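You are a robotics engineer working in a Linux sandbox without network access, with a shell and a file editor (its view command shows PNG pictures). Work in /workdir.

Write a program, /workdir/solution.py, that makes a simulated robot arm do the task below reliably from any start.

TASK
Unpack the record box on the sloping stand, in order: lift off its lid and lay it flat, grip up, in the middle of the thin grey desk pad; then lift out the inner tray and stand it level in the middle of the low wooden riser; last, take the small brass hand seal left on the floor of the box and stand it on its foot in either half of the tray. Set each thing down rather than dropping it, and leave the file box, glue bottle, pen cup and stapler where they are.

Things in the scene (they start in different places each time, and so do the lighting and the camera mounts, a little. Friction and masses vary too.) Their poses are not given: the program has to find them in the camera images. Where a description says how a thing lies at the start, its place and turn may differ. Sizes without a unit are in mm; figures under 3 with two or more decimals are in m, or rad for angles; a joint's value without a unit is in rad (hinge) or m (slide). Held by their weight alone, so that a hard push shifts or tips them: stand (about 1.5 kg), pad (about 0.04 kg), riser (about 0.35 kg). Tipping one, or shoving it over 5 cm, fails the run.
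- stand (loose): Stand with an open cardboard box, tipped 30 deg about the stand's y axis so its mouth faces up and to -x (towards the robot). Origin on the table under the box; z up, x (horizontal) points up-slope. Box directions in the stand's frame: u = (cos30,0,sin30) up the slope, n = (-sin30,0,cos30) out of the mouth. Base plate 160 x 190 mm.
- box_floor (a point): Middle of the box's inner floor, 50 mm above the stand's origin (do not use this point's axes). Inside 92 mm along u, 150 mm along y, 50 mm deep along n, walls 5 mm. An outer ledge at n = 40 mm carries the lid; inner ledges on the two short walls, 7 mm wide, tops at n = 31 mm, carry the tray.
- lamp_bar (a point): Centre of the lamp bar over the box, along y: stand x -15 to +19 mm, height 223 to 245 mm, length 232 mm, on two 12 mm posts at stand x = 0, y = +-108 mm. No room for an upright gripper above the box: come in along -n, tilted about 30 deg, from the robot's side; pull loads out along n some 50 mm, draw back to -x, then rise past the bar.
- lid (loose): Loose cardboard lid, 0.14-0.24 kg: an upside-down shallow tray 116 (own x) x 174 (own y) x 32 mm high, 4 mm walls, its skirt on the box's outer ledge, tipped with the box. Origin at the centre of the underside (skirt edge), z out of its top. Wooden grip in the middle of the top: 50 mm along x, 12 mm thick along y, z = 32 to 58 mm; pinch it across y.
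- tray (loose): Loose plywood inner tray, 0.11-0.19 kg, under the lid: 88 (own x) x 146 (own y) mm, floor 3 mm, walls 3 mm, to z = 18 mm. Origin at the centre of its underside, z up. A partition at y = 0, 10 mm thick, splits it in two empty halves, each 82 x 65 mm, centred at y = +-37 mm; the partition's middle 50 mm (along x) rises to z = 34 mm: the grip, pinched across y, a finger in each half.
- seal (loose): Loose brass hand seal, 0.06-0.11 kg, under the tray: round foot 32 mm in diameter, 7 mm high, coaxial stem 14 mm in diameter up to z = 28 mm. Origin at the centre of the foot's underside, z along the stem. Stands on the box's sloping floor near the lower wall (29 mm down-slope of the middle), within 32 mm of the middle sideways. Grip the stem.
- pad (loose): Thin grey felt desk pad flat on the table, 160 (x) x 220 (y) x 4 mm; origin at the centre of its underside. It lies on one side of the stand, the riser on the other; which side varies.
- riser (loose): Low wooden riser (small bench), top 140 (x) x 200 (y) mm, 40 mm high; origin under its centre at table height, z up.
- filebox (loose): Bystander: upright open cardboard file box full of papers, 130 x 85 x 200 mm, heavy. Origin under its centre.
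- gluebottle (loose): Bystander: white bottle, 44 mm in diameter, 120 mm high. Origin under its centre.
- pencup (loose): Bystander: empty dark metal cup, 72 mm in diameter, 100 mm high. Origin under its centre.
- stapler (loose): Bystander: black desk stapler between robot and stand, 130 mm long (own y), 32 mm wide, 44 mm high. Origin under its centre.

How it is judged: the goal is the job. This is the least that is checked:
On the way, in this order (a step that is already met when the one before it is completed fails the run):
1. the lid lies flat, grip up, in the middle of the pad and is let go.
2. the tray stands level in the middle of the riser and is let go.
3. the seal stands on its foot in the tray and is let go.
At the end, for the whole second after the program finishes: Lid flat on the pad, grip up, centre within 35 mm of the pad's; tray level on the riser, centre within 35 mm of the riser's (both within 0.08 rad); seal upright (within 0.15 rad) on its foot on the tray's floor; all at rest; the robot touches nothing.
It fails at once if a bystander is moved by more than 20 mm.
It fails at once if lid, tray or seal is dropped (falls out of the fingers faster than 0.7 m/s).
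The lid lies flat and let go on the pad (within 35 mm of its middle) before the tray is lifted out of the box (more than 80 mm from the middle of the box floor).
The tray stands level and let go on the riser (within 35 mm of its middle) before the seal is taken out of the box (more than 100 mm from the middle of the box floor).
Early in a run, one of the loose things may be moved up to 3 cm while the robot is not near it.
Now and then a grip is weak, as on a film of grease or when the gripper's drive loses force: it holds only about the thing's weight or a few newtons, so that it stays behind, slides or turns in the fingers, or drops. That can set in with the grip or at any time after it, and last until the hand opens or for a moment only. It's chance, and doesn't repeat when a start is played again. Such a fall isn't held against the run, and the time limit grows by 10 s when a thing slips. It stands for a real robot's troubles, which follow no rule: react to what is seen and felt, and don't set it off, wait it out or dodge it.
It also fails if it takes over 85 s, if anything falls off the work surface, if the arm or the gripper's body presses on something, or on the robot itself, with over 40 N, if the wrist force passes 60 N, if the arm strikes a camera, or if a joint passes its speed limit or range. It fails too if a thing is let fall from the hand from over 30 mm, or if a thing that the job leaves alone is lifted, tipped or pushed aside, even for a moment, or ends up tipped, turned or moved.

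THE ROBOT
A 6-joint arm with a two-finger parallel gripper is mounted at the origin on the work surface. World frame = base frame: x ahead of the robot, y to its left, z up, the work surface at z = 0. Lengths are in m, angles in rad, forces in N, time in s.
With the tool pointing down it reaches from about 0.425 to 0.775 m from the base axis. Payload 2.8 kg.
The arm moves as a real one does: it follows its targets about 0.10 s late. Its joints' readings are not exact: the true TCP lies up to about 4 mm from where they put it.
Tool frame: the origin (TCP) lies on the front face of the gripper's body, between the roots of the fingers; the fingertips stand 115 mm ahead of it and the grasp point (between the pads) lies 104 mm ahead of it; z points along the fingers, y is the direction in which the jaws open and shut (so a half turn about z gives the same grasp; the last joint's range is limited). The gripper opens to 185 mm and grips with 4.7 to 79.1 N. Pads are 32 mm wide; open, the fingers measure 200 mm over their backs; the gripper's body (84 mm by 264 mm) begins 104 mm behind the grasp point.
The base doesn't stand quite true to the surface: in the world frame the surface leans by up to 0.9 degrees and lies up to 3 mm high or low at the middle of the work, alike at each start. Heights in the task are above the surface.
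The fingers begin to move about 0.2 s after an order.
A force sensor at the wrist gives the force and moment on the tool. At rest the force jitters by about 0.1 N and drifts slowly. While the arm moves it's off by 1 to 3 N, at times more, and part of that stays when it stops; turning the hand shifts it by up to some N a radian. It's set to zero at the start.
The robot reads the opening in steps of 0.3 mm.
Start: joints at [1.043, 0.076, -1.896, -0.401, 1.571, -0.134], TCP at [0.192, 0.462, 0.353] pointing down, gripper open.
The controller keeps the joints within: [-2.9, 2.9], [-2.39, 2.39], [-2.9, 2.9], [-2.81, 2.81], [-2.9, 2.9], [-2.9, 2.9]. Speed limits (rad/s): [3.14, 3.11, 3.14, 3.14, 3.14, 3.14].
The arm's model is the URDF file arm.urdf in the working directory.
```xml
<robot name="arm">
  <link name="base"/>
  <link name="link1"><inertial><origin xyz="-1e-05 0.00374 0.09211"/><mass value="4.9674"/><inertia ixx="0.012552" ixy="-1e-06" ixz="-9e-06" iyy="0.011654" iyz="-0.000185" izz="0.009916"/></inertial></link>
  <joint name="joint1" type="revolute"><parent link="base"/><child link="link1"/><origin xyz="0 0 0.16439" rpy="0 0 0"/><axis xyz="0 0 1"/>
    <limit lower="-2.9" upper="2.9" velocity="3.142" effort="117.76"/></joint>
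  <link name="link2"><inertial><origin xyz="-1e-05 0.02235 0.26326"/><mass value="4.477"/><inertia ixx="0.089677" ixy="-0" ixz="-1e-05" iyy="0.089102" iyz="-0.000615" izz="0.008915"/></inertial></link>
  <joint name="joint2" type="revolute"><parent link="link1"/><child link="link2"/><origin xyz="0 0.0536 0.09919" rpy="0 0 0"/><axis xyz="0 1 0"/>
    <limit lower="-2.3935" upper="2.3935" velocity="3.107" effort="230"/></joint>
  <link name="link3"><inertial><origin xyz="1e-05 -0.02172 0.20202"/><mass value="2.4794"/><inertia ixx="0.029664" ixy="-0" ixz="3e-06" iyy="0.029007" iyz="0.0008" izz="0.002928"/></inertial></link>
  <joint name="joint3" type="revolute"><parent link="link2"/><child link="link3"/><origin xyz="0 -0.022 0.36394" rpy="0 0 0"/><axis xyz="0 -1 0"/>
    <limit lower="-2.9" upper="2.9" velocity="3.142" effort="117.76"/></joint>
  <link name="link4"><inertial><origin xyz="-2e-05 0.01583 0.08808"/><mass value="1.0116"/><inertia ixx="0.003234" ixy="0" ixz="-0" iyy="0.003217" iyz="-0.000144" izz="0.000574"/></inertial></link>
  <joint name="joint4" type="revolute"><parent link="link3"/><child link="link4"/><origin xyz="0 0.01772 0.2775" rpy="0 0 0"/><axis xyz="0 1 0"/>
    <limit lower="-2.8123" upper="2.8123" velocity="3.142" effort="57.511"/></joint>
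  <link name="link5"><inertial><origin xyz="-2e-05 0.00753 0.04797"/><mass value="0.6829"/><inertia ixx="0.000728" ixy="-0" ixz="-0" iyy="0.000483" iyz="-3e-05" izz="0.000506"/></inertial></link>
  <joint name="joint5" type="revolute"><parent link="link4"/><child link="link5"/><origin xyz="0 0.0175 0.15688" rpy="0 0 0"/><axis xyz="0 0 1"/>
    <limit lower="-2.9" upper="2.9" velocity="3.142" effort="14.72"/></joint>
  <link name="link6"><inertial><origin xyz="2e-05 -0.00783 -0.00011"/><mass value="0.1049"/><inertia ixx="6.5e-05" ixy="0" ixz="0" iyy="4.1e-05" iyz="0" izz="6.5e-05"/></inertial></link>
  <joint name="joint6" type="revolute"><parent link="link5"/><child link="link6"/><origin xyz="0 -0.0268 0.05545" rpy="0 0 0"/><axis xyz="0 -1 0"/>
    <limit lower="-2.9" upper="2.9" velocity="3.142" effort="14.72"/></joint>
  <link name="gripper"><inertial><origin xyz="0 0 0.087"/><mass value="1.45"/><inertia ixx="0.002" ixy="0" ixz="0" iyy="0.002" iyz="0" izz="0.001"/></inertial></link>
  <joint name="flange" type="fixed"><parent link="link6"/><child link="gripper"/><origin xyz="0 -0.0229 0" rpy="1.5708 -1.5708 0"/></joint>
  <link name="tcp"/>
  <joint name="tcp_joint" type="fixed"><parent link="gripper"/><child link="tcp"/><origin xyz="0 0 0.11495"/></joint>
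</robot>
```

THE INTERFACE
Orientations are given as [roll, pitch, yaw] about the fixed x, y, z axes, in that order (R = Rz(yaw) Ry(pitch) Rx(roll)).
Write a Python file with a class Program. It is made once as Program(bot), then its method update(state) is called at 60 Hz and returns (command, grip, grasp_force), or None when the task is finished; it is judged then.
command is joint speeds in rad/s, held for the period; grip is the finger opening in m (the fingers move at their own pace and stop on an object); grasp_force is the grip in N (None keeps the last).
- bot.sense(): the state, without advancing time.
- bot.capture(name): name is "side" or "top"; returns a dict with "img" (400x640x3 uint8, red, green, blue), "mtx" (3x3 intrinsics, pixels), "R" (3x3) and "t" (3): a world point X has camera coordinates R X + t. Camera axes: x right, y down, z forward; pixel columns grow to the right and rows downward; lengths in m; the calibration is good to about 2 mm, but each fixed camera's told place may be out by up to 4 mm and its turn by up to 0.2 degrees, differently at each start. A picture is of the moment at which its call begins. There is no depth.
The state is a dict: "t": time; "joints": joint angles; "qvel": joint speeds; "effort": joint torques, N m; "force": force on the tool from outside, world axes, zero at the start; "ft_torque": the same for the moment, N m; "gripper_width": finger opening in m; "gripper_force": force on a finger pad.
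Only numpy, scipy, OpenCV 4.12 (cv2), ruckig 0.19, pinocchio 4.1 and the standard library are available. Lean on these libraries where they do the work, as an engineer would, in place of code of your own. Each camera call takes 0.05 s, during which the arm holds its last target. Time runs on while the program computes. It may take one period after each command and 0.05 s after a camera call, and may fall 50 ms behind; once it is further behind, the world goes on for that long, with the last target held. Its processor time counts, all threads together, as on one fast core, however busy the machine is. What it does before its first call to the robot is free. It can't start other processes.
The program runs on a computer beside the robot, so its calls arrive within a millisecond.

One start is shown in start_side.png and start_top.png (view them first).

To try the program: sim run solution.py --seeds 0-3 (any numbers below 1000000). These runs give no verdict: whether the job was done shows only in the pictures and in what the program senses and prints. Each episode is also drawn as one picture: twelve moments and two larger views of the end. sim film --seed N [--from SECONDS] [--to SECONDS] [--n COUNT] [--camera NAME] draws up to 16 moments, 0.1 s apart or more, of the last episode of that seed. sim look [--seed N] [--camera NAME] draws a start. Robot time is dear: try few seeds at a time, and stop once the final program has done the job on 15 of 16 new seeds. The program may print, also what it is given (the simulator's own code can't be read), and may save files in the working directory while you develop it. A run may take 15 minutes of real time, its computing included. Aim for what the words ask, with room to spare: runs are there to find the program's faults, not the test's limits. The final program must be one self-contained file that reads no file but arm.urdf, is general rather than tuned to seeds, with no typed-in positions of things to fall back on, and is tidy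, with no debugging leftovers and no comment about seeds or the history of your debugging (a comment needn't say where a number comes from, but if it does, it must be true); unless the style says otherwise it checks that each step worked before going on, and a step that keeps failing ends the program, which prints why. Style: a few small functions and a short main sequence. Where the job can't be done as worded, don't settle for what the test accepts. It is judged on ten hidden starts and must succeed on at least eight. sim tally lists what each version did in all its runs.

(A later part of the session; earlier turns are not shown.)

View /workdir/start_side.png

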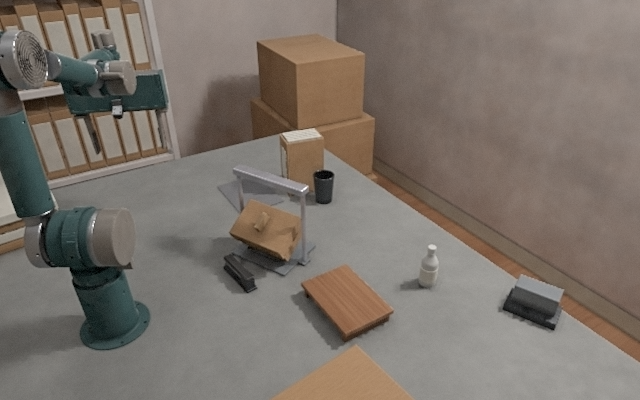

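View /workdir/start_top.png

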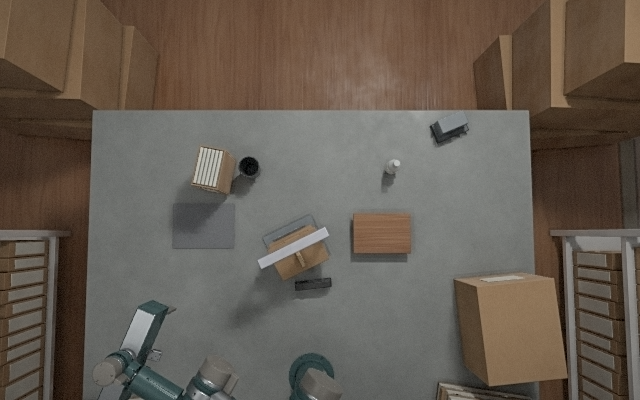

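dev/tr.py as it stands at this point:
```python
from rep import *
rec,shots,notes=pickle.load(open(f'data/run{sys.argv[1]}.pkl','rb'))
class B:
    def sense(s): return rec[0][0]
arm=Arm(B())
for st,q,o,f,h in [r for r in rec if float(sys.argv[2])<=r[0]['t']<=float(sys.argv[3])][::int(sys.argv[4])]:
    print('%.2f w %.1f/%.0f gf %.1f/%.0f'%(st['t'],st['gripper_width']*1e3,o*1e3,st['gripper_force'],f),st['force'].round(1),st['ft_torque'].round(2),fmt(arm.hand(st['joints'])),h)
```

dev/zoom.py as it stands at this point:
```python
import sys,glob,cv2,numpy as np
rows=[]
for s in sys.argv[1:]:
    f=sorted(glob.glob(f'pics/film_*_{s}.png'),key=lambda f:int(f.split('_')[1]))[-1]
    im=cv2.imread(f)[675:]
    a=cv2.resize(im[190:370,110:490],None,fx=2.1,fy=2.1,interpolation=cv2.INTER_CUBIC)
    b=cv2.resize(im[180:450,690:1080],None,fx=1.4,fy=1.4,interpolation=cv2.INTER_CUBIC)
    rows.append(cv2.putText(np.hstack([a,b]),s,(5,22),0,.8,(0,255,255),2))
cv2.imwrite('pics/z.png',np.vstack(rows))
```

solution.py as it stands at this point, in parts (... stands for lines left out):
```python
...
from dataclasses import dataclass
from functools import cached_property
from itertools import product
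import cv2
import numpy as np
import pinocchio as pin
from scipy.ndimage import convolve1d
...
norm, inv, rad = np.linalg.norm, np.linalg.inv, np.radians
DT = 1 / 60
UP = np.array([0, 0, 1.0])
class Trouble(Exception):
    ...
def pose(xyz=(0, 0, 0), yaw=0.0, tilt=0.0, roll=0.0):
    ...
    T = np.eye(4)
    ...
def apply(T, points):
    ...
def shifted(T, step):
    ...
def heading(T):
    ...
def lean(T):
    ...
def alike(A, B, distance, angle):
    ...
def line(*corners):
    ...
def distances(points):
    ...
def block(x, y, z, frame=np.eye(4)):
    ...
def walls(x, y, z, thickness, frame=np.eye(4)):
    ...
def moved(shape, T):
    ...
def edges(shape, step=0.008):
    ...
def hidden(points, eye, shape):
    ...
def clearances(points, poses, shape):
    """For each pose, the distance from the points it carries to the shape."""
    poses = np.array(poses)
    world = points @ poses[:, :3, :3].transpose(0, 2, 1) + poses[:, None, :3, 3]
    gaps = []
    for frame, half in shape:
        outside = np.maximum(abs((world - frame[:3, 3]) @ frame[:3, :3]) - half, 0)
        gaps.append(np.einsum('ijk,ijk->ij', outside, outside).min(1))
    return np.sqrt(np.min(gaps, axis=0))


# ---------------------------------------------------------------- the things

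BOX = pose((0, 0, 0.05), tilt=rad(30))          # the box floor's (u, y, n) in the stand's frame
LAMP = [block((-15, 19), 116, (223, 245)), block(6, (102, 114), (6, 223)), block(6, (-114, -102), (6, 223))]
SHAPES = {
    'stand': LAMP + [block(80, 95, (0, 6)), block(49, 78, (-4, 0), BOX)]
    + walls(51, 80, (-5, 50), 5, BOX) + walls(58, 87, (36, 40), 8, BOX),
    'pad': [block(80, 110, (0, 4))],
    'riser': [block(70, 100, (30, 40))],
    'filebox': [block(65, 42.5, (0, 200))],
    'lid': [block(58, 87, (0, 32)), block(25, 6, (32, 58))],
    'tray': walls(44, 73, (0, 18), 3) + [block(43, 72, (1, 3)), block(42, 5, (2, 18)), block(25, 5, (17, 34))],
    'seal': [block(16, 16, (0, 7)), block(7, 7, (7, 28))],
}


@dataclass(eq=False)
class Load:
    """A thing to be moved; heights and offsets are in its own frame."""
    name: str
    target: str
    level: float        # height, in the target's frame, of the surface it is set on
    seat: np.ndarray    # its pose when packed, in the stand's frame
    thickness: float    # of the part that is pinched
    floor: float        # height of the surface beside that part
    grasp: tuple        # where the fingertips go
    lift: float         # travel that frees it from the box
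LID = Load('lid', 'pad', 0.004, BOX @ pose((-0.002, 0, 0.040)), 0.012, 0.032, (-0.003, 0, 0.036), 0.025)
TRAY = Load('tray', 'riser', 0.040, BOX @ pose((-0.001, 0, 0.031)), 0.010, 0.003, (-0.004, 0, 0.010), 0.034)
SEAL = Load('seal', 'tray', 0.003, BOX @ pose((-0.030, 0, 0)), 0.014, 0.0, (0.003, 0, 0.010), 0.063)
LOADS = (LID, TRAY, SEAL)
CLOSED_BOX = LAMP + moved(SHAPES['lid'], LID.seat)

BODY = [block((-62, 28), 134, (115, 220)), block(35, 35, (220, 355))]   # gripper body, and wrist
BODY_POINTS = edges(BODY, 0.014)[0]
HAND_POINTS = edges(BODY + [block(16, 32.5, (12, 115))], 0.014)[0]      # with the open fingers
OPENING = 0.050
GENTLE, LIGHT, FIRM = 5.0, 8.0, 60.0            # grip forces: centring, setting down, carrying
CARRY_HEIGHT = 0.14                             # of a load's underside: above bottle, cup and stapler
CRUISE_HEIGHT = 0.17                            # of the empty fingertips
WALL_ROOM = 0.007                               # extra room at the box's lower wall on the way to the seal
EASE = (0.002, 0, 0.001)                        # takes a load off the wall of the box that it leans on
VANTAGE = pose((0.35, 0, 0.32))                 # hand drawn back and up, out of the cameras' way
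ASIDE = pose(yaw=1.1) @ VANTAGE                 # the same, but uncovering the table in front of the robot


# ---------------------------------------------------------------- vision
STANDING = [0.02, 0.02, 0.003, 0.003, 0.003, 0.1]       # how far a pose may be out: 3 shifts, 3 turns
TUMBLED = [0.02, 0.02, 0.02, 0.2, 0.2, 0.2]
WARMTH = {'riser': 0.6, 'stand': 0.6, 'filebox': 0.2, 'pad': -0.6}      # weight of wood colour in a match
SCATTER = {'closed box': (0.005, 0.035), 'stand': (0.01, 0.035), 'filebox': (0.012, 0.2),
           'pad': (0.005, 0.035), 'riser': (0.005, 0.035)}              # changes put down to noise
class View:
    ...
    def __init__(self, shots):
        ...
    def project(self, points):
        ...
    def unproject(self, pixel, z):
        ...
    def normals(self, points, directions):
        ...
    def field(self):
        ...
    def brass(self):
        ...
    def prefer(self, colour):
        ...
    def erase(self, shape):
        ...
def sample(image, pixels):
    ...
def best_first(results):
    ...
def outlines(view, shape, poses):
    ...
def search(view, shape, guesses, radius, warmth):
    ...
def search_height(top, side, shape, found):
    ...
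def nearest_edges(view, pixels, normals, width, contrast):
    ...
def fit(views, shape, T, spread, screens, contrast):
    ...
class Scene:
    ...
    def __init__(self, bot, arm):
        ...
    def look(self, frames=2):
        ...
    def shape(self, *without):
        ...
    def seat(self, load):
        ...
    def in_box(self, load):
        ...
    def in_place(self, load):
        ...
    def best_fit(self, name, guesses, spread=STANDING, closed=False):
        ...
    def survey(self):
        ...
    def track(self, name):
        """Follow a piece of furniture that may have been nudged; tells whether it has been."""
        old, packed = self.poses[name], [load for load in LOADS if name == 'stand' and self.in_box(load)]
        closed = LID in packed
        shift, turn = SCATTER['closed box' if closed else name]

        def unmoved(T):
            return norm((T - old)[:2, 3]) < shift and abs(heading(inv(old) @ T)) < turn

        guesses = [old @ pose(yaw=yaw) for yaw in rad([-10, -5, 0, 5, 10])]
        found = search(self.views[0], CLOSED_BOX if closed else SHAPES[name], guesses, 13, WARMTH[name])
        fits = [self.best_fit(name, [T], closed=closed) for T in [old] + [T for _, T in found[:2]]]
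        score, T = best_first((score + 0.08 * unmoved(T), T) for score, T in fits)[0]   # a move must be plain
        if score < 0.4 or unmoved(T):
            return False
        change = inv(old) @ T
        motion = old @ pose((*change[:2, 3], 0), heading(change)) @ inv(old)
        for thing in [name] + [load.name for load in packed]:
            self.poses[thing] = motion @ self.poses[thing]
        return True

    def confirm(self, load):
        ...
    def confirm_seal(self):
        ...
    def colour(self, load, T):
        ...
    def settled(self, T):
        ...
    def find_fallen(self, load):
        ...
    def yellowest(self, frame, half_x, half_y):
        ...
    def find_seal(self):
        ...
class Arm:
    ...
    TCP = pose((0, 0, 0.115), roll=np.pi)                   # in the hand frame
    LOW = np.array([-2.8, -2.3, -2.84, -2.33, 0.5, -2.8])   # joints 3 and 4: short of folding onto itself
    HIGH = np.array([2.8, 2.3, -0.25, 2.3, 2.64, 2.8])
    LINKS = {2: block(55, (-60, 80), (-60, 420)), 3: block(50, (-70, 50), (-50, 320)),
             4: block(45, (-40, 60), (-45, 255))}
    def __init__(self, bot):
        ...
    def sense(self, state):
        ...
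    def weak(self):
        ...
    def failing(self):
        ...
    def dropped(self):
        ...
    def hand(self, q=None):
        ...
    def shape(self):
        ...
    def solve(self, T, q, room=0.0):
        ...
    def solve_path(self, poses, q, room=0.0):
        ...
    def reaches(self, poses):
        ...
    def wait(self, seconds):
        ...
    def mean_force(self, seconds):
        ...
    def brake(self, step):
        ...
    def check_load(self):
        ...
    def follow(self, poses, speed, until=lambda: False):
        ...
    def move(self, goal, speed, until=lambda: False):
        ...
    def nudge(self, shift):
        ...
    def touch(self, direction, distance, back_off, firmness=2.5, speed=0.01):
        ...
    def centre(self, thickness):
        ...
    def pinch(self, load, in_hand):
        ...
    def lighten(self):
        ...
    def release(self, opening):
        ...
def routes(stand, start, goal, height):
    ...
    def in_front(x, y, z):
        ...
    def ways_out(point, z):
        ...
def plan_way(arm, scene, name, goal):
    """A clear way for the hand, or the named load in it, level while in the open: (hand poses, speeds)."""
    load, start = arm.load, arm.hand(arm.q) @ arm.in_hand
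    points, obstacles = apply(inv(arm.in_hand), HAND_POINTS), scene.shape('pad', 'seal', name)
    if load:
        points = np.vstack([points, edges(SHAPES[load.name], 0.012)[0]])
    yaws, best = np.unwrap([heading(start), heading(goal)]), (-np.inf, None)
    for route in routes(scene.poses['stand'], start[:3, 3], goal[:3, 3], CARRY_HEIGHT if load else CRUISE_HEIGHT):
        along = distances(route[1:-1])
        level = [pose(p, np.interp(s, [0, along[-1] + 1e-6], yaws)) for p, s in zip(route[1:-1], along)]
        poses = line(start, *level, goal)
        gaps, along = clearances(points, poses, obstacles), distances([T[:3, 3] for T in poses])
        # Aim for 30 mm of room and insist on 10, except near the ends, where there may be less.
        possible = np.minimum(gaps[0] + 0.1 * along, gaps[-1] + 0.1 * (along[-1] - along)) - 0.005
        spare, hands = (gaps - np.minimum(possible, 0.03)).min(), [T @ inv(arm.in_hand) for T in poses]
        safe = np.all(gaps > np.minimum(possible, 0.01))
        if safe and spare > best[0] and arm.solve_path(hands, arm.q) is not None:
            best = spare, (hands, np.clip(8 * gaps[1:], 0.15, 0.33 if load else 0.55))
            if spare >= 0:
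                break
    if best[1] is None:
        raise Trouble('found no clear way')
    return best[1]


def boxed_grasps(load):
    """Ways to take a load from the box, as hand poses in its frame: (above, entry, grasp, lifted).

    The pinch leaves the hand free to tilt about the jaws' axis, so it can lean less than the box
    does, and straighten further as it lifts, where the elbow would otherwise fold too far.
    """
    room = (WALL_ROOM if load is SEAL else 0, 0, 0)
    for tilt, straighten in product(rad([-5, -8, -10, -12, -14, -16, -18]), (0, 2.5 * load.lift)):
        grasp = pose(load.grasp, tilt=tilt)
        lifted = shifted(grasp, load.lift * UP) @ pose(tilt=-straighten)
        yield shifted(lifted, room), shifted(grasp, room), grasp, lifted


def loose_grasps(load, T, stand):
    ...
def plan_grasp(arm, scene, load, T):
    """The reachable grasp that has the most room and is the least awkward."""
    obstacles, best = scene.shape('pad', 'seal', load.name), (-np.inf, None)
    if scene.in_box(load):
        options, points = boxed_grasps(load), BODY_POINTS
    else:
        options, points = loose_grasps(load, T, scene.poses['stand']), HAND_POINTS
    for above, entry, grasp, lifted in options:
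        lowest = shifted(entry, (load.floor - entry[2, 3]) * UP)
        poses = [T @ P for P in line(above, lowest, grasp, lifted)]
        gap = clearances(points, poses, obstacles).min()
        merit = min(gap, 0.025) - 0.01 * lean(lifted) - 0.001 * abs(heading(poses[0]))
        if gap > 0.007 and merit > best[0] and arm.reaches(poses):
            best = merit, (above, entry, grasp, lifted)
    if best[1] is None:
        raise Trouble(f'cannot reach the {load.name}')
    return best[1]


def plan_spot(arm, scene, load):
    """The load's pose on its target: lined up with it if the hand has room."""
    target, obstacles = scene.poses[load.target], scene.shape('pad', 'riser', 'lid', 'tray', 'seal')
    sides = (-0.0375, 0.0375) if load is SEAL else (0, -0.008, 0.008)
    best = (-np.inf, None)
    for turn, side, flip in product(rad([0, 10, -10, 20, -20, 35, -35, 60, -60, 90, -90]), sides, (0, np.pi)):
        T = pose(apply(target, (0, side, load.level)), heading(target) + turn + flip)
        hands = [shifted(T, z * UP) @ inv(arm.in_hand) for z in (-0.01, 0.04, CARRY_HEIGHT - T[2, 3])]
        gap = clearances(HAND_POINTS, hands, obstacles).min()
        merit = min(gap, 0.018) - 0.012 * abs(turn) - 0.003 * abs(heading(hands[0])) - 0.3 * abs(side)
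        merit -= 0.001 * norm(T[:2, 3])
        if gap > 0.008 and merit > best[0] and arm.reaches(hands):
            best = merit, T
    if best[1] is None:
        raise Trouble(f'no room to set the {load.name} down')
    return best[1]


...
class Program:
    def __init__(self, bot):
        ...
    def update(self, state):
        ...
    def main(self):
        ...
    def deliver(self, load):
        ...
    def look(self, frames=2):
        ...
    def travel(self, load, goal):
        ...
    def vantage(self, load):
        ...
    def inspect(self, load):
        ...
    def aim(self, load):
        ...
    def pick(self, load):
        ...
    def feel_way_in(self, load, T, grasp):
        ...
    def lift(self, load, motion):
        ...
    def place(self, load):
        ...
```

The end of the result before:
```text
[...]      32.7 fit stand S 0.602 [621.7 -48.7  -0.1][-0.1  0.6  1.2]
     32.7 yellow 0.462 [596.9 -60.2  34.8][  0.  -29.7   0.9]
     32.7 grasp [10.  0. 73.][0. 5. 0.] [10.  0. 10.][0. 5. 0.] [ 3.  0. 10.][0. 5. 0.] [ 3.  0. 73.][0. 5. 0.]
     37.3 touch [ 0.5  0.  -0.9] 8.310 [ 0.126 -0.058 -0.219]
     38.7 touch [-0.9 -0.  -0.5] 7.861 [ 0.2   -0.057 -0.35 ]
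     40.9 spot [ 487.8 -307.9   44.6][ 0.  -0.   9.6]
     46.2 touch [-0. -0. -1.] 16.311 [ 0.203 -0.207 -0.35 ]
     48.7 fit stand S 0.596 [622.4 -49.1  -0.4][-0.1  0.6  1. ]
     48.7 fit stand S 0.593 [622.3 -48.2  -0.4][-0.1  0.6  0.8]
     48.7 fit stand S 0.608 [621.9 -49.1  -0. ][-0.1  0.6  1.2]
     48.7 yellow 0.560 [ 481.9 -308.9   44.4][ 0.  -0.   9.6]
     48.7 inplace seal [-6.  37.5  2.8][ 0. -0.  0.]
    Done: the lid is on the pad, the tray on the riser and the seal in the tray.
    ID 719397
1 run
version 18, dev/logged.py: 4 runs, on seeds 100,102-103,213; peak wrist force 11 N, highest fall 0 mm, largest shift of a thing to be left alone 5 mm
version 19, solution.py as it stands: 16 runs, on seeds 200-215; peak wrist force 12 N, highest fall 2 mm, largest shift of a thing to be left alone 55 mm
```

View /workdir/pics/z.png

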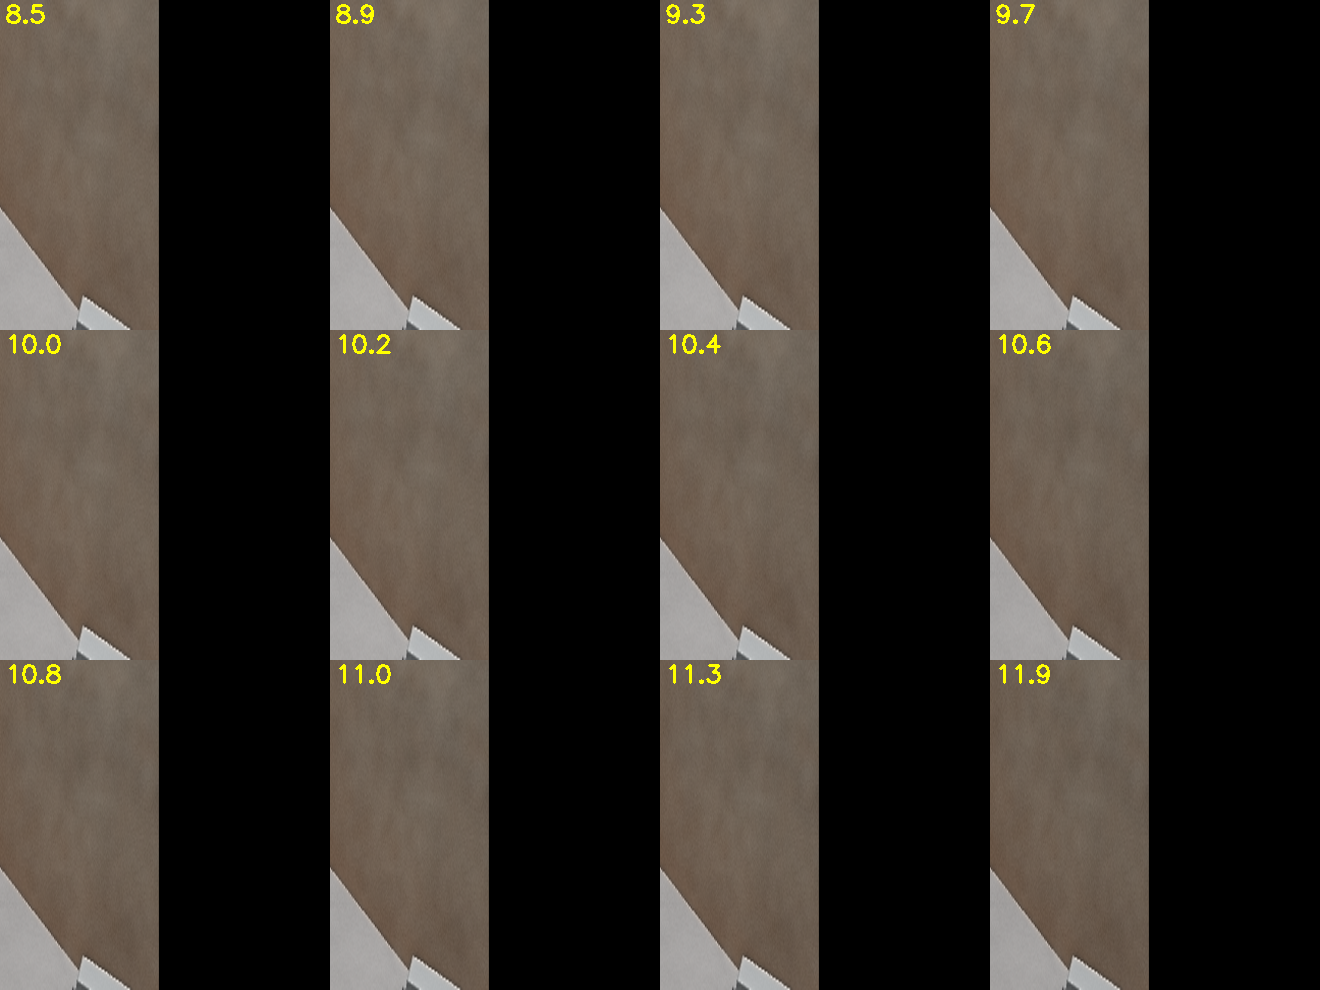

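```bash
cd /workdir && python3 - <<'E'
import cv2,glob,numpy as np
F=sorted(glob.glob('pics/part_*_213.png'),key=lambda f:int(f.split('_')[1]))[-12:]
T=[]
for f,t in zip(F,(8.5,8.9,9.3,9.7,10.0,10.2,10.4,10.6,10.8,11.0,11.3,11.9)):
    im=cv2.imread(f); h,w=450,600
    T.append(cv2.putText(cv2.resize(im[195:325,240:370],(330,330),interpolation=cv2.INTER_CUBIC),str(t),(5,22),0,.8,(0,255,255),2))
cv2.imwrite('pics/z.png',np.vstack([np.hstack(T[i:i+4]) for i in range(0,12,4)]))
E
python3 dev/tr.py 213 8.5 11.5 4
```

View /workdir/pics/z.png

```text
8.50 w 11.9/0 gf 60.0/60 [1.5 0.9 1.2] [0.35 0.23 0.11] [582.7 -50.2 114.2][ -0.  -24.8   1. ] 
8.57 w 11.9/0 gf 60.0/60 [1.7 1.  1.2] [0.36 0.18 0.11] [582.7 -50.2 114.2][ -0.  -24.8   1. ] lid
8.63 w 11.9/0 gf 60.0/60 [1.9 0.9 1.2] [0.34 0.16 0.11] [582.7 -50.2 114.2][ -0.  -24.8   1. ] lid
8.70 w 11.9/0 gf 60.0/60 [4.4 0.3 1.9] [ 0.23 -0.46  0.04] [582.7 -50.2 114.2][ -0.  -24.8   1. ] lid
8.77 w 11.9/0 gf 60.0/60 [4.4 0.2 1.9] [ 0.16 -0.57 -0.03] [582.5 -50.2 114.2][ -0.  -24.8   1. ] lid
8.83 w 11.9/0 gf 60.0/60 [4.4 0.  1.7] [ 0.04 -0.62 -0.09] [582.2 -50.1 114.3][  0.  -24.7   1. ] lid
8.90 w 11.9/0 gf 60.0/60 [ 4.3 -0.3  1.3] [-0.01 -0.52 -0.11] [582.  -50.1 114.4][  0.  -24.6   0.9] lid
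8.97 w 11.9/0 gf 60.0/60 [ 2.3 -0.2  1.5] [ 0.04 -0.11 -0.07] [581.9 -50.1 114.4][  0.  -24.6   0.9] lid
9.03 w 11.9/0 gf 60.0/60 [-0.6 -0.8  1.5] [-0.    0.5  -0.06] [581.9 -50.1 114.4][  0.  -24.6   0.9] lid
9.10 w 11.9/0 gf 60.0/60 [ 0.1 -0.5  0. ] [ 0.03  0.49 -0.04] [581.9 -50.1 114.4][  0.  -24.5   0.9] lid
9.17 w 11.9/0 gf 60.0/60 [ 0.8  0.1 -3.8] [-0.03  0.83 -0.01] [581.8 -50.1 115.5][  0.  -24.5   0.9] lid
9.23 w 11.9/0 gf 60.0/60 [ 1.3  0.7 -2.4] [-0.03  0.7  -0.01] [581.8 -50.2 119.7][ -0.  -24.7   1. ] lid
9.30 w 11.9/0 gf 60.0/60 [ 0.8  0.5 -2. ] [-0.03  0.76 -0.02] [579.8 -50.5 125.5][ -0.1 -24.8   1. ] lid
9.37 w 11.9/0 gf 60.0/60 [ 0.1  0.9 -1.5] [-0.02  0.8  -0.01] [576.9 -50.7 131.5][ -0.2 -24.9   1. ] lid
9.43 w 11.9/0 gf 60.0/60 [0.3 0.3 0.2] [-0.01  0.77 -0.02] [574.5 -50.8 136.6][ -0.2 -25.    1. ] lid
9.50 w 11.9/0 gf 60.0/60 [ 0.5  0.3 -1. ] [-0.02  0.78 -0.01] [573.  -50.8 139.3][ -0.2 -25.1   1. ] lid
9.57 w 11.9/0 gf 60.0/60 [ 0.3  0.7 -1.2] [-0.02  0.77 -0.01] [572.3 -50.7 139.4][ -0.1 -25.    1. ] lid
9.63 w 11.9/0 gf 60.0/60 [ 0.6  0.5 -2.1] [-0.03  0.8  -0.  ] [571.9 -50.7 139. ][ -0.1 -24.9   1. ] lid
9.90 w 11.9/0 gf 60.0/60 [ 0.5  0.3 -1.7] [-0.02  0.78 -0.02] [571.7 -50.8 138.7][ -0.1 -24.9   1. ] lid
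9.97 w 11.9/0 gf 60.0/60 [ 0.7  0.4 -1.7] [-0.03  0.78  0.  ] [571.6 -50.7 138.7][ -0.1 -24.9   1. ] lid
10.03 w 11.9/0 gf 60.0/60 [ 1.1  0.2 -0.3] [-0.03  0.69 -0.02] [571.4 -50.7 138.4][ -0.  -24.8   1. ] lid
10.10 w 11.9/0 gf 60.0/60 [ 0.8  1.  -1. ] [-0.07  0.67 -0.02] [569.3 -50.1 135. ][  0.2 -24.1   0.9] lid
10.17 w 11.9/0 gf 60.0/60 [-0.8  0.9 -3.8] [0.01 0.82 0.02] [564.7 -49.3 131.2][  0.5 -22.7   0.8] lid
10.23 w 11.9/0 gf 60.0/60 [-0.9 -0.4 -3.3] [-0.01  0.75 -0.01] [559.8 -50.1 130.8][  0.6 -21.    0.6] lid
10.30 w 11.9/0 gf 60.0/60 [ 0.9 -0.2 -2.7] [-0.07  0.63 -0.02] [555.2 -51.3 134.3][  0.5 -19.2   0.6] lid
10.37 w 11.9/0 gf 60.0/60 [ 0.8  0.4 -1.7] [-0.05  0.53 -0.01] [550.6 -51.9 139.1][  0.5 -17.3   0.5] lid
10.43 w 11.9/0 gf 60.0/60 [ 0.1  1.4 -1.3] [-0.03  0.46  0.  ] [545.4 -52.2 143.2][  0.4 -15.3   0.6] lid
10.50 w 11.9/0 gf 60.0/60 [ 0.6 -1.  -1.8] [-0.03  0.4   0.02] [539.8 -52.3 146.6][  0.4 -13.2   0.6] lid
10.57 w 11.9/0 gf 60.0/60 [ 0.4  1.2 -1.5] [-0.03  0.35 -0.01] [534.  -52.4 149.6][  0.4 -10.9   0.6] lid
10.63 w 11.9/0 gf 60.0/60 [ 1.2  0.4 -3.7] [-0.03  0.28 -0.01] [528.1 -52.4 152.7][ 0.4 -8.6  0.7] lid
10.70 w 11.9/0 gf 60.0/60 [ 1.3  1.3 -1.5] [-0.04  0.19 -0.  ] [522.  -52.5 155.7][ 0.4 -6.2  0.8] lid
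10.77 w 11.9/0 gf 60.0/60 [ 0.2  1.2 -2.6] [-0.03  0.11 -0.  ] [515.8 -52.5 158.9][ 0.4 -3.7  0.8] lid
10.83 w 11.9/0 gf 60.0/60 [-0.1 -0.6 -1.1] [-0.03  0.03 -0.02] [509.4 -52.6 162.1][ 0.4 -1.2  0.8] lid
10.90 w 11.9/0 gf 60.0/60 [ 0.6 -1.7 -1.2] [-0.15 -0.   -0.  ] [503.4 -51.9 165.6][0.4 1.3 0.8] lid
10.97 w 11.9/0 gf 60.0/60 [ 1.4 -3.3 -1.9] [-0.31 -0.05  0.01] [499.2 -48.1 169.3][0.3 3.2 0.8] lid
11.03 w 11.9/0 gf 60.0/60 [ 2.  -2.1 -0.4] [-0.32 -0.11 -0.  ] [497.5 -38.  172.1][0.3 4.4 1. ] lid
11.10 w 11.9/0 gf 60.0/60 [-0.5 -1.2 -1.1] [-0.18 -0.18  0.01] [497.6 -21.2 173.3][0.2 5.  1.4] lid
11.17 w 11.9/0 gf 60.0/60 [-1.1  0.1 -1.3] [-0.06 -0.16 -0.02] [498.3  -0.7 174.1][0.1 5.2 1.9] lid
11.23 w 11.9/0 gf 60.0/60 [ 1.7 -0.9 -2.3] [ 0.01 -0.17 -0.02] [499.4  21.1 174.5][0.  5.2 2.5] lid
11.30 w 11.9/0 gf 60.0/60 [ 0.3  0.5 -2.3] [ 0.   -0.18 -0.01] [501.   43.3 174.5][0.  5.2 3.1] lid
11.37 w 11.9/0 gf 60.0/60 [ 0.1  1.4 -3.7] [-0.02 -0.19 -0.01] [502.6  65.2 174.4][0.  5.2 3.6] lid
11.43 w 11.9/0 gf 60.0/60 [-0.2  1.8 -1.4] [ 0.01 -0.18 -0.02] [504.3  87.  174.4][0.  5.2 4.2] lid
11.50 w 11.9/0 gf 60.0/60 [ 3.1  0.6 -1.1] [ 0.01 -0.18 -0.01] [506.1 108.4 174.4][0.  5.2 4.7] lid
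```

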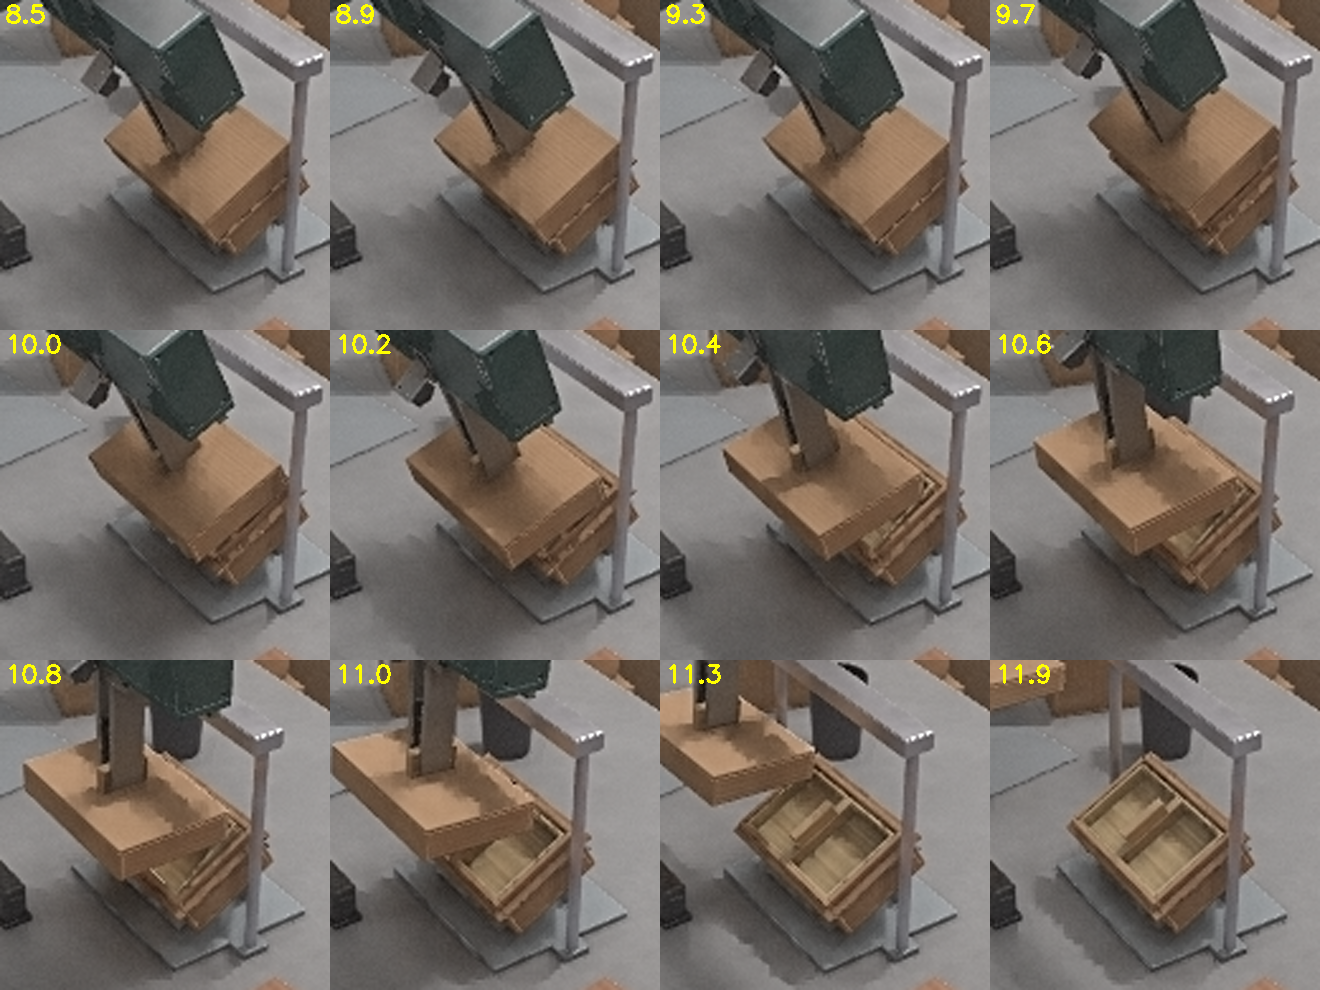

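```bash
cd /workdir && cp solution.py dev/solution_v19.py && cat dev/t7.py | head -30; ls data | grep -v -E "^(s|run)[0-9]+\.pkl"; python3 - <<'E'
s=open('solution.py').read()
def rep(a,b):
    global s
    assert s.count(a)==1,(a,s.count(a)); s=s.replace(a,b)
rep('''CARRY_HEIGHT = 0.14                             # of a load's underside: above bottle, cup and stapler
CRUISE_HEIGHT = 0.17                            # of the empty fingertips
''','''TRAVEL_HEIGHT = 0.17                            # of a load or the empty fingers: over bottle, cup and stapler
''')
rep("CARRY_HEIGHT if load else CRUISE_HEIGHT","TRAVEL_HEIGHT")
rep("CARRY_HEIGHT - T[2, 3]","TRAVEL_HEIGHT - T[2, 3]")
rep("    lift: float         # travel that frees it from the box","    lift: float         # least travel that frees it from the box")
rep('''    for tilt, straighten in product(rad([-5, -8, -10, -12, -14, -16, -18]), (0, 2.5 * load.lift)):
        grasp = pose(load.grasp, tilt=tilt)
        lifted = shifted(grasp, load.lift * UP) @ pose(tilt=-straighten)
''','''    lifts = load.lift + np.array([0.025, 0.012, 0])
    for lift, tilt, straighten in product(lifts, rad([-5, -8, -10, -12, -14, -16, -18]), (0, 2.5)):
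        grasp = pose(load.grasp, tilt=tilt)
        lifted = shifted(grasp, lift * UP) @ pose(tilt=-straighten * lift)
''')
rep('''        merit = min(gap, 0.025) - 0.01 * lean(lifted) - 0.001 * abs(heading(poses[0]))
''','''        merit = min(gap, 0.025) + 0.15 * lifted[2, 3] - 0.01 * lean(lifted) - 0.001 * abs(heading(poses[0]))
''')
rep('''"""The reachable grasp that has the most room and is the least awkward."""''','''"""The reachable grasp that has the most room, lifts the furthest and is the least awkward."""''')
rep('''        change = inv(old) @ T
''','''        change = inv(old) @ T
        print(f'The {name} is seen {1000 * norm(change[:2, 3]):.0f} mm from where it was.')
''')
open('solution.py','w').write(s)
E
cat > dev/t30.py <<'E'
import sys,pickle,time,importlib.util,os,glob; import numpy as np
sp=importlib.util.spec_from_file_location('sol',sys.argv[1]); M=importlib.util.module_from_spec(sp); sys.modules['sol']=M; sp.loader.exec_module(M); globals().update({k:v for k,v in vars(M).items() if k[0]!='_'})
class B:
    def sense(s): return dict(joints=np.array([1.043,0.076,-1.896,-0.401,1.571,-0.134]),gripper_width=.185)
if not os.path.exists('data/poses.pkl'):
    P={}
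    for s in range(56):
        d=pickle.load(open(f'data/s{s}.pkl','rb')); sc=Scene(None,Arm(B())); sc.views=[View(d[n]) for n in('top','side')]; sc.survey(); P[s]=sc.poses
    pickle.dump(P,open('data/poses.pkl','wb'))
P=pickle.load(open('data/poses.pkl','rb')); R={l.name:[] for l in LOADS}
for s,poses in sorted(P.items(),key=lambda k:norm(k[1]['stand'][:2,3])):
    arm=Arm(B()); sc=Scene(None,arm); sc.poses=dict(poses); row='%2d r%.0f '%(s,1000*norm(poses['stand'][:2,3]))
    def go(name,goal):
        h,v=plan_way(arm,sc,name,goal); arm.q=arm.solve_path(h,arm.q)[-1]; return h
    try:
        for load in LOADS:
            go(load.name,VANTAGE); T=sc.poses[load.name]; t0=time.process_time()
            if load is SEAL: T=T@pose((0,.028*(-1)**s,0))
            a,e,g,l=plan_grasp(arm,sc,load,T); dt=time.process_time()-t0; h0=go(load.name,T@a)
            arm.q=arm.solve_path(line(T@a,T@e,T@g,T@l),arm.q)[-1]; arm.load,arm.in_hand=load,inv(g)
            S=plan_spot(arm,sc,load); h=go(load.name,shifted(S,.03*UP)); H=line(*h[:12]) 
            H=[x for p,q in zip(h,h[1:]) for x in (p,(p+q)/2)]
            box=moved(SHAPES['stand'][3:],poses['stand'])+(moved(SHAPES['tray'],poses['tray']) if load is LID else [])
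            pts=edges(SHAPES[load.name],.004)[0]; c=lambda ih,sh,pts=pts:1000*clearances(pts,[x@ih for x in H],sh)
            lamp=moved(LAMP,poses['stand'])
            r=[1000*(l-g)[2,3],30-np.degrees(lean(g)),c(inv(g),box).min(),c(inv(g),box[-8:] if load is LID else box).min(),c(pose(tilt=rad(-20))@inv(g),box)[3:].min(),c(inv(g),lamp).min(),c(np.eye(4),lamp,HAND_POINTS).min(),1000*clearances(BODY_POINTS,line(T@a,T@g,T@l),lamp).min(),dt*1000]
            R[load.name].append(r); row+=' |'+' '.join('%3.0f'%x for x in r)
            sc.poses[load.name]=S; arm.load,arm.in_hand=None,np.eye(4)
        go('seal',VANTAGE)
    except Trouble as e: row+=' FAIL '+str(e)
    if len(sys.argv)>2 or 'FAIL' in row: print(row)
print('cols: lift tilt  gap-to-box gap-to-tray gap-if-turned-20  load-lamp hand-lamp body-lamp-in-box ms')
for n,r in R.items(): print(n,len(r),'min',np.min(r,0).round(),'\n      median',np.median(r,0).round())
E
python3 dev/t30.py dev/solution_v19.py; python3 dev/t30.py solution.py v
```

```text
from rep import *
class B:
    def sense(s): return d['state']
ims=[]
for i in range(56):
    d=pickle.load(open(f'data/s{i}.pkl','rb')); sc=Scene(None,Arm(B())); sc.views=[View(d[c][:3]) for c in('top','side')]
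    o=[]; bf=sc.best_fit
    def w(n,*a,**k):
        r=bf(n,*a,**k); o.append('%s %.2f %s %3.0f |'%(n[:4],r[0],(r[1][:3,3]*1e3).round().astype(int),np.degrees(heading(r[1])))); return r
    sc.best_fit=w
    try: sc.survey()
    except Trouble as e: o.append(str(e))
    print(i,*o)
    v=sc.views[0]; im=np.clip(v.rgb[...,::-1]*1.2,0,255).astype(np.uint8).copy()
    for n,c in(('pad',(0,255,0)),('riser',(255,0,0)),('filebox',(0,0,255)),('stand',(255,0,255))):
        F,h=moved(SHAPES[n],sc.poses[n])[0]
        for p in v.project(apply(F,np.array([[1,1,1],[1,-1,1],[-1,1,1],[-1,-1,1]])*h)): cv2.circle(im,tuple(np.rint(p).astype(int)),2,c,-1)
    ims.append(cv2.putText(im[105:325,135:495].copy(),str(i),(3,14),0,.5,(0,255,255),1))
cv2.imwrite('pics/z.png',np.vstack([np.hstack(ims[16+r*5:21+r*5]) for r in range(8)]))
e1.pkl
seal_looks.pkl
cols: lift tilt  gap-to-box gap-to-tray gap-if-turned-20  load-lamp hand-lamp body-lamp-in-box ms
lid 56 min [25. 20. 16. 17.  0. 15. 12. 40. 11.] 
      median [25. 25. 16. 19.  0. 15. 57. 51. 16.]
tray 56 min [34. 20. 15. 15. 11. 26. 15. 31. 11.] 
      median [34. 25. 15. 15. 12. 29. 50. 41. 16.]
seal 56 min [63. 16. 13. 13. 29. 39. 14. 25. 21.] 
      median [63. 25. 13. 13. 31. 70. 32. 46. 28.]
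18 r466  | 50  22  40  40  18  15  58  44  57 | 59  22  40  40  37  29  48  35  55 | 88  22  38  38  55  78  44  40  90
29 r466  | 50  20  40  40  19  15  43  40  58 | 59  20  40  40  37  29  52  32  54 | 88  16  41  41  55  78  36  27  97
11 r474  | 50  20  40  40  18  15  53  40  56 | 59  20  40  40  36  29  44  32  51 | 88  16  41  41  55  72  36  27  99
33 r477  | 50  20  40  40  19  15  17  40  60 | 59  20  40  40  37  29  52  32  53 | 88  16  41  41  55  78  36  27  99
 0 r486  | 50  20  40  40  18  15  56  40  57 | 59  20  40  40  36  29  45  32  54 | 88  16  38  38  55  69  36  27 100
16 r487  | 50  20  40  40  19  15  56  40  58 | 59  20  40  40  37  29  15  32  56 | 75  16  25  25  46  74  41  27 104
55 r489  | 50  20  40  40  18  15  56  40  57 | 59  20  40  40  37  29  49  32  53 | 88  16  38  38  55  75  40  27 100
23 r491  | 50  22  40  40  19  15  43  44  55 | 59  22  40  40  37  29  52  35  51 | 88  18  41  41  55  78  40  31  99
14 r495  | 50  20  40  40  19  15  56  40  56 | 59  20  40  40  37  29  52  32  51 | 88  18  38  38  55  78  53  31  97
22 r496  | 50  22  40  40  19  15  12  44  57 | 59  22  40  40  37  29  46  35  51 | 88  18  41  41  55  78  40  31 101
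 5 r498  | 50  25  40  40  19  15  60  51  57 | 59  25  40  40  37  29  55  41  52 | 88  18  38  38  55  78  43  31  98
28 r501  | 50  22  40  40  18  15  58  44  57 | 59  22  40  40  37  29  45  35  52 | 88  18  38  38  55  78  41  31  97
26 r505  | 50  25  40  40  18  15  60  51  56 | 59  25  40  40  36  29  57  41  52 | 75  20  25  25  45  74  62  35  98
 1 r505  | 50  25  40  40  19  15  60  51  57 | 59  25  40  40  37  29  51  41  51 | 88  22  38  38  55  66  45  40  92
38 r514  | 50  25  40  40  18  15  60  51  55 | 59  22  40  40  37  29  19  35  53 | 88  20  38  38  55  65  30  35  94
27 r520  | 50  25  40  40  19  15  60  51  56 | 59  25  40  40  37  29  49  41  52 | 88  20  38  38  55  78  37  35  92
32 r523  | 50  25  40  40  18  15  20  51  54 | 59  22  40  40  37  29  54  35  53 | 88  20  38  38  55  63  32  35  92
24 r528  | 50  25  40  40  19  15  24  51  54 | 59  25  40  40  37  29  57  41  50 | 88  22  38  38  55  78  72  40  90
31 r544  | 50  25  40  40  19  15  60  51  53 | 59  25  40  40  37  29  57  41  49 | 88  22  38  38  56  78  49  40  88
 8 r545  | 50  25  40  40  19  15  54  51  54 | 59  25  40  40  37  29  57  41  47 | 88  22  38  38  55  78  72  40  89
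49 r548  | 50  25  40  40  19  15  60  51  51 | 59  25  40  40  37  29  38  41  48 | 88  25  38  38  54  55  31  46  84
54 r550  | 50  25  40  40  18  15  60  51  53 | 59  25  40  40  37  29  57  41  50 | 88  22  38  38  55  78  37  40  90
43 r555  | 50  25  40  41  19  15  60  51  51 | 59  25  40  40  37  29  57  41  50 | 88  25  38  38  56  78  73  46  89
34 r557  | 50  25  40  40  18  15  60  51  60 | 59  25  40  40  37  29  57  41  52 | 88  22  38  38  55  78  72  40  93
12 r564  | 50  25  40  40  19  15  21  51  49 | 59  25  40  40  37  29  57  41  37 | 88  22  38  38  55  78  72  40  80
25 r572  | 50  25  40  40  18  15  26  51  50 | 59  25  40  40  36  29  57  41  37 | 88  25  38  38  54  55  31  46  69
47 r579  | 50  25  40  40  19  15  60  51  43 | 59  25  40  40  37  29  40  41  40 | 88  25  38  38  54  52  31  46  72
41 r580  | 50  25  40  41  19  15  60  51  41 | 59  25  40  40  37  29  49  41  40 | 88  25  38  38  56  55  38  46  68
15 r587  | 50  25  40  40  19  15  46  51  41 | 59  25  40  40  37  29  57  41  37 | 88  25  38  38  55  51  30  46  66
48 r591  | 50  25  40  40  18  15  60  51  42 | 59  25  40  40  36  29  57  41  36 | 88  25  38  38  54  55  31  46  68
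52 r593  | 50  25  40  40  19  15  60  51  51 | 59  25  40  40  37  29  51  41  44 | 88  25  38  38  55  62  44  46  63
 7 r596  | 50  25  40  40  18  15  60  51  41 | 59  25  40  40  37  29  57  41  37 | 88  25  38  38  54  54  31  46  66
44 r597  | 50  25  40  40  19  15  60  51  39 | 59  25  40  40  37  29  52  41  36 | 88  25  38  38  55  66  43  46  66
53 r602  | 50  25  40  40  19  15  60  51  40 | 59  25  40  40  37  29  57  41  36 | 88  25  38  38  55  78  73  46  75
36 r602  | 50  25  40  40  18  15  59  51  47 | 59  25  40  40  37  29  57  41  57 | 88  25  38  38  55  78  73  46  79
51 r606  | 50  25  40  40  19  15  60  51  49 | 59  25  40  40  37  29  57  41  46 | 88  25  38  38  55  78  73  46  89
46 r608  | 50  25  40  40  18  15  60  51  56 | 59  25  40  40  37  29  57  41  38 | 88  25  38  38  55  78  73  46  66
40 r620  | 50  25  40  40  18  15  60  51  40 | 59  25  40  40  37  29  57  41  38 | 88  25  38  38  54  54  31  46  66
 3 r623  | 50  25  40  40  18  15  60  51  44 | 59  25  40  40  37  29  57  41  38 | 88  25  38  38  55  78  73  46  86
17 r623  | 50  25  40  40  19  15  60  51  50 | 59  25  40  40  37  29  57  41  37 | 88  25  38  38  55  78  73  46  78
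 9 r631  | 50  25  40  41  19  15  60  51  41 | 59  25  40  40  37  29  57  41  39 | 88  25  38  38  55  52  30  46  70
21 r639  | 50  25  40  40  19  15  54  51  40 | 59  25  40  40  37  29  57  41  38 | 88  25  38  38  55  53  31  46  69
 6 r642  | 50  25  40  40  19  15  60  51  43 | 59  25  40  40  37  29  22  41  42 | 88  25  38  38  54  53  16  46  73
35 r646  | 50  25  40  40  19  15  60  51  43 | 59  25  40  40  37  29  57  41  40 | 88  25  38  38  55  78  73  46  72
42 r648  | 50  25  40  40  18  15  60  51  42 | 59  25  40  40  37  29  57  41  38 | 88  25  38  38  54  55  31  46  66
19 r649  | 50  25  40  40  19  15  60  51  47 | 59  25  40  40  37  29  57  41  58 | 88  25  38  38  55  53  30  46  89
10 r651  | 50  25  40  40  19  15  60  51  64 | 59  25  40  40  37  29  57  41  66 | 88  25  38  38  54  55  31  46 101
45 r653  | 50  25  40  40  18  15  60  51  62 | 59  25  40  40  36  29  57  41  57 | 88  25  38  38  53  56  31  46 102
30 r657  | 50  25  40  40  19  15  60  51  62 | 59  25  40  40  37  29  57  41  51 | 88  25  38  38  55  53  31  46 101
 2 r658  | 50  25  40  40  19  15  60  51  62 | 59  25  40  40  37  29  45  41  58 | 88  25  38  38  54  54  30  46 102
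37 r659  | 50  25  40  40  18  15  60  51  62 | 59  25  40  40  37  29  57  41  59 | 88  25  38  38  55  78  73  46 102
50 r665  | 50  25  40  40  19  15  60  51  51 | 59  25  40  40  37  29  57  41  52 | 88  25  38  38  55  57  39  46  87
20 r672  | 50  25  40  40  19  15  60  51  40 | 59  25  40  40  37  29  57  41  35 | 88  25  38  38  54  54  31  46  62
39 r691  | 50  25  40  40  19  15  60  51  39 | 59  25  40  40  37  29  57  41  38 | 88  25  38  38  55  78  73  46  63
 4 r695  | 50  25  40  40  19  15  60  51  41 | 59  25  40  40  37  29  57  41  40 | 88  25  38  38  54  54  31  46  70
13 r717  | 50  25  40  40  18  15  60  51  42 | 59  25  40  40  37  29  57  41  38 | 88  25  38  38  55  78  73  46  66
cols: lift tilt  gap-to-box gap-to-tray gap-if-turned-20  load-lamp hand-lamp body-lamp-in-box ms
lid 56 min [50. 20. 40. 40. 18. 15. 12. 40. 39.] 
      median [50. 25. 40. 40. 19. 15. 60. 51. 52.]
tray 56 min [59. 20. 40. 40. 36. 29. 15. 32. 35.] 
      median [59. 25. 40. 40. 37. 29. 57. 41. 50.]
seal 56 min [75. 16. 25. 25. 45. 51. 16. 27. 62.] 
      median [88. 25. 38. 38. 55. 74. 39. 46. 89.]
```

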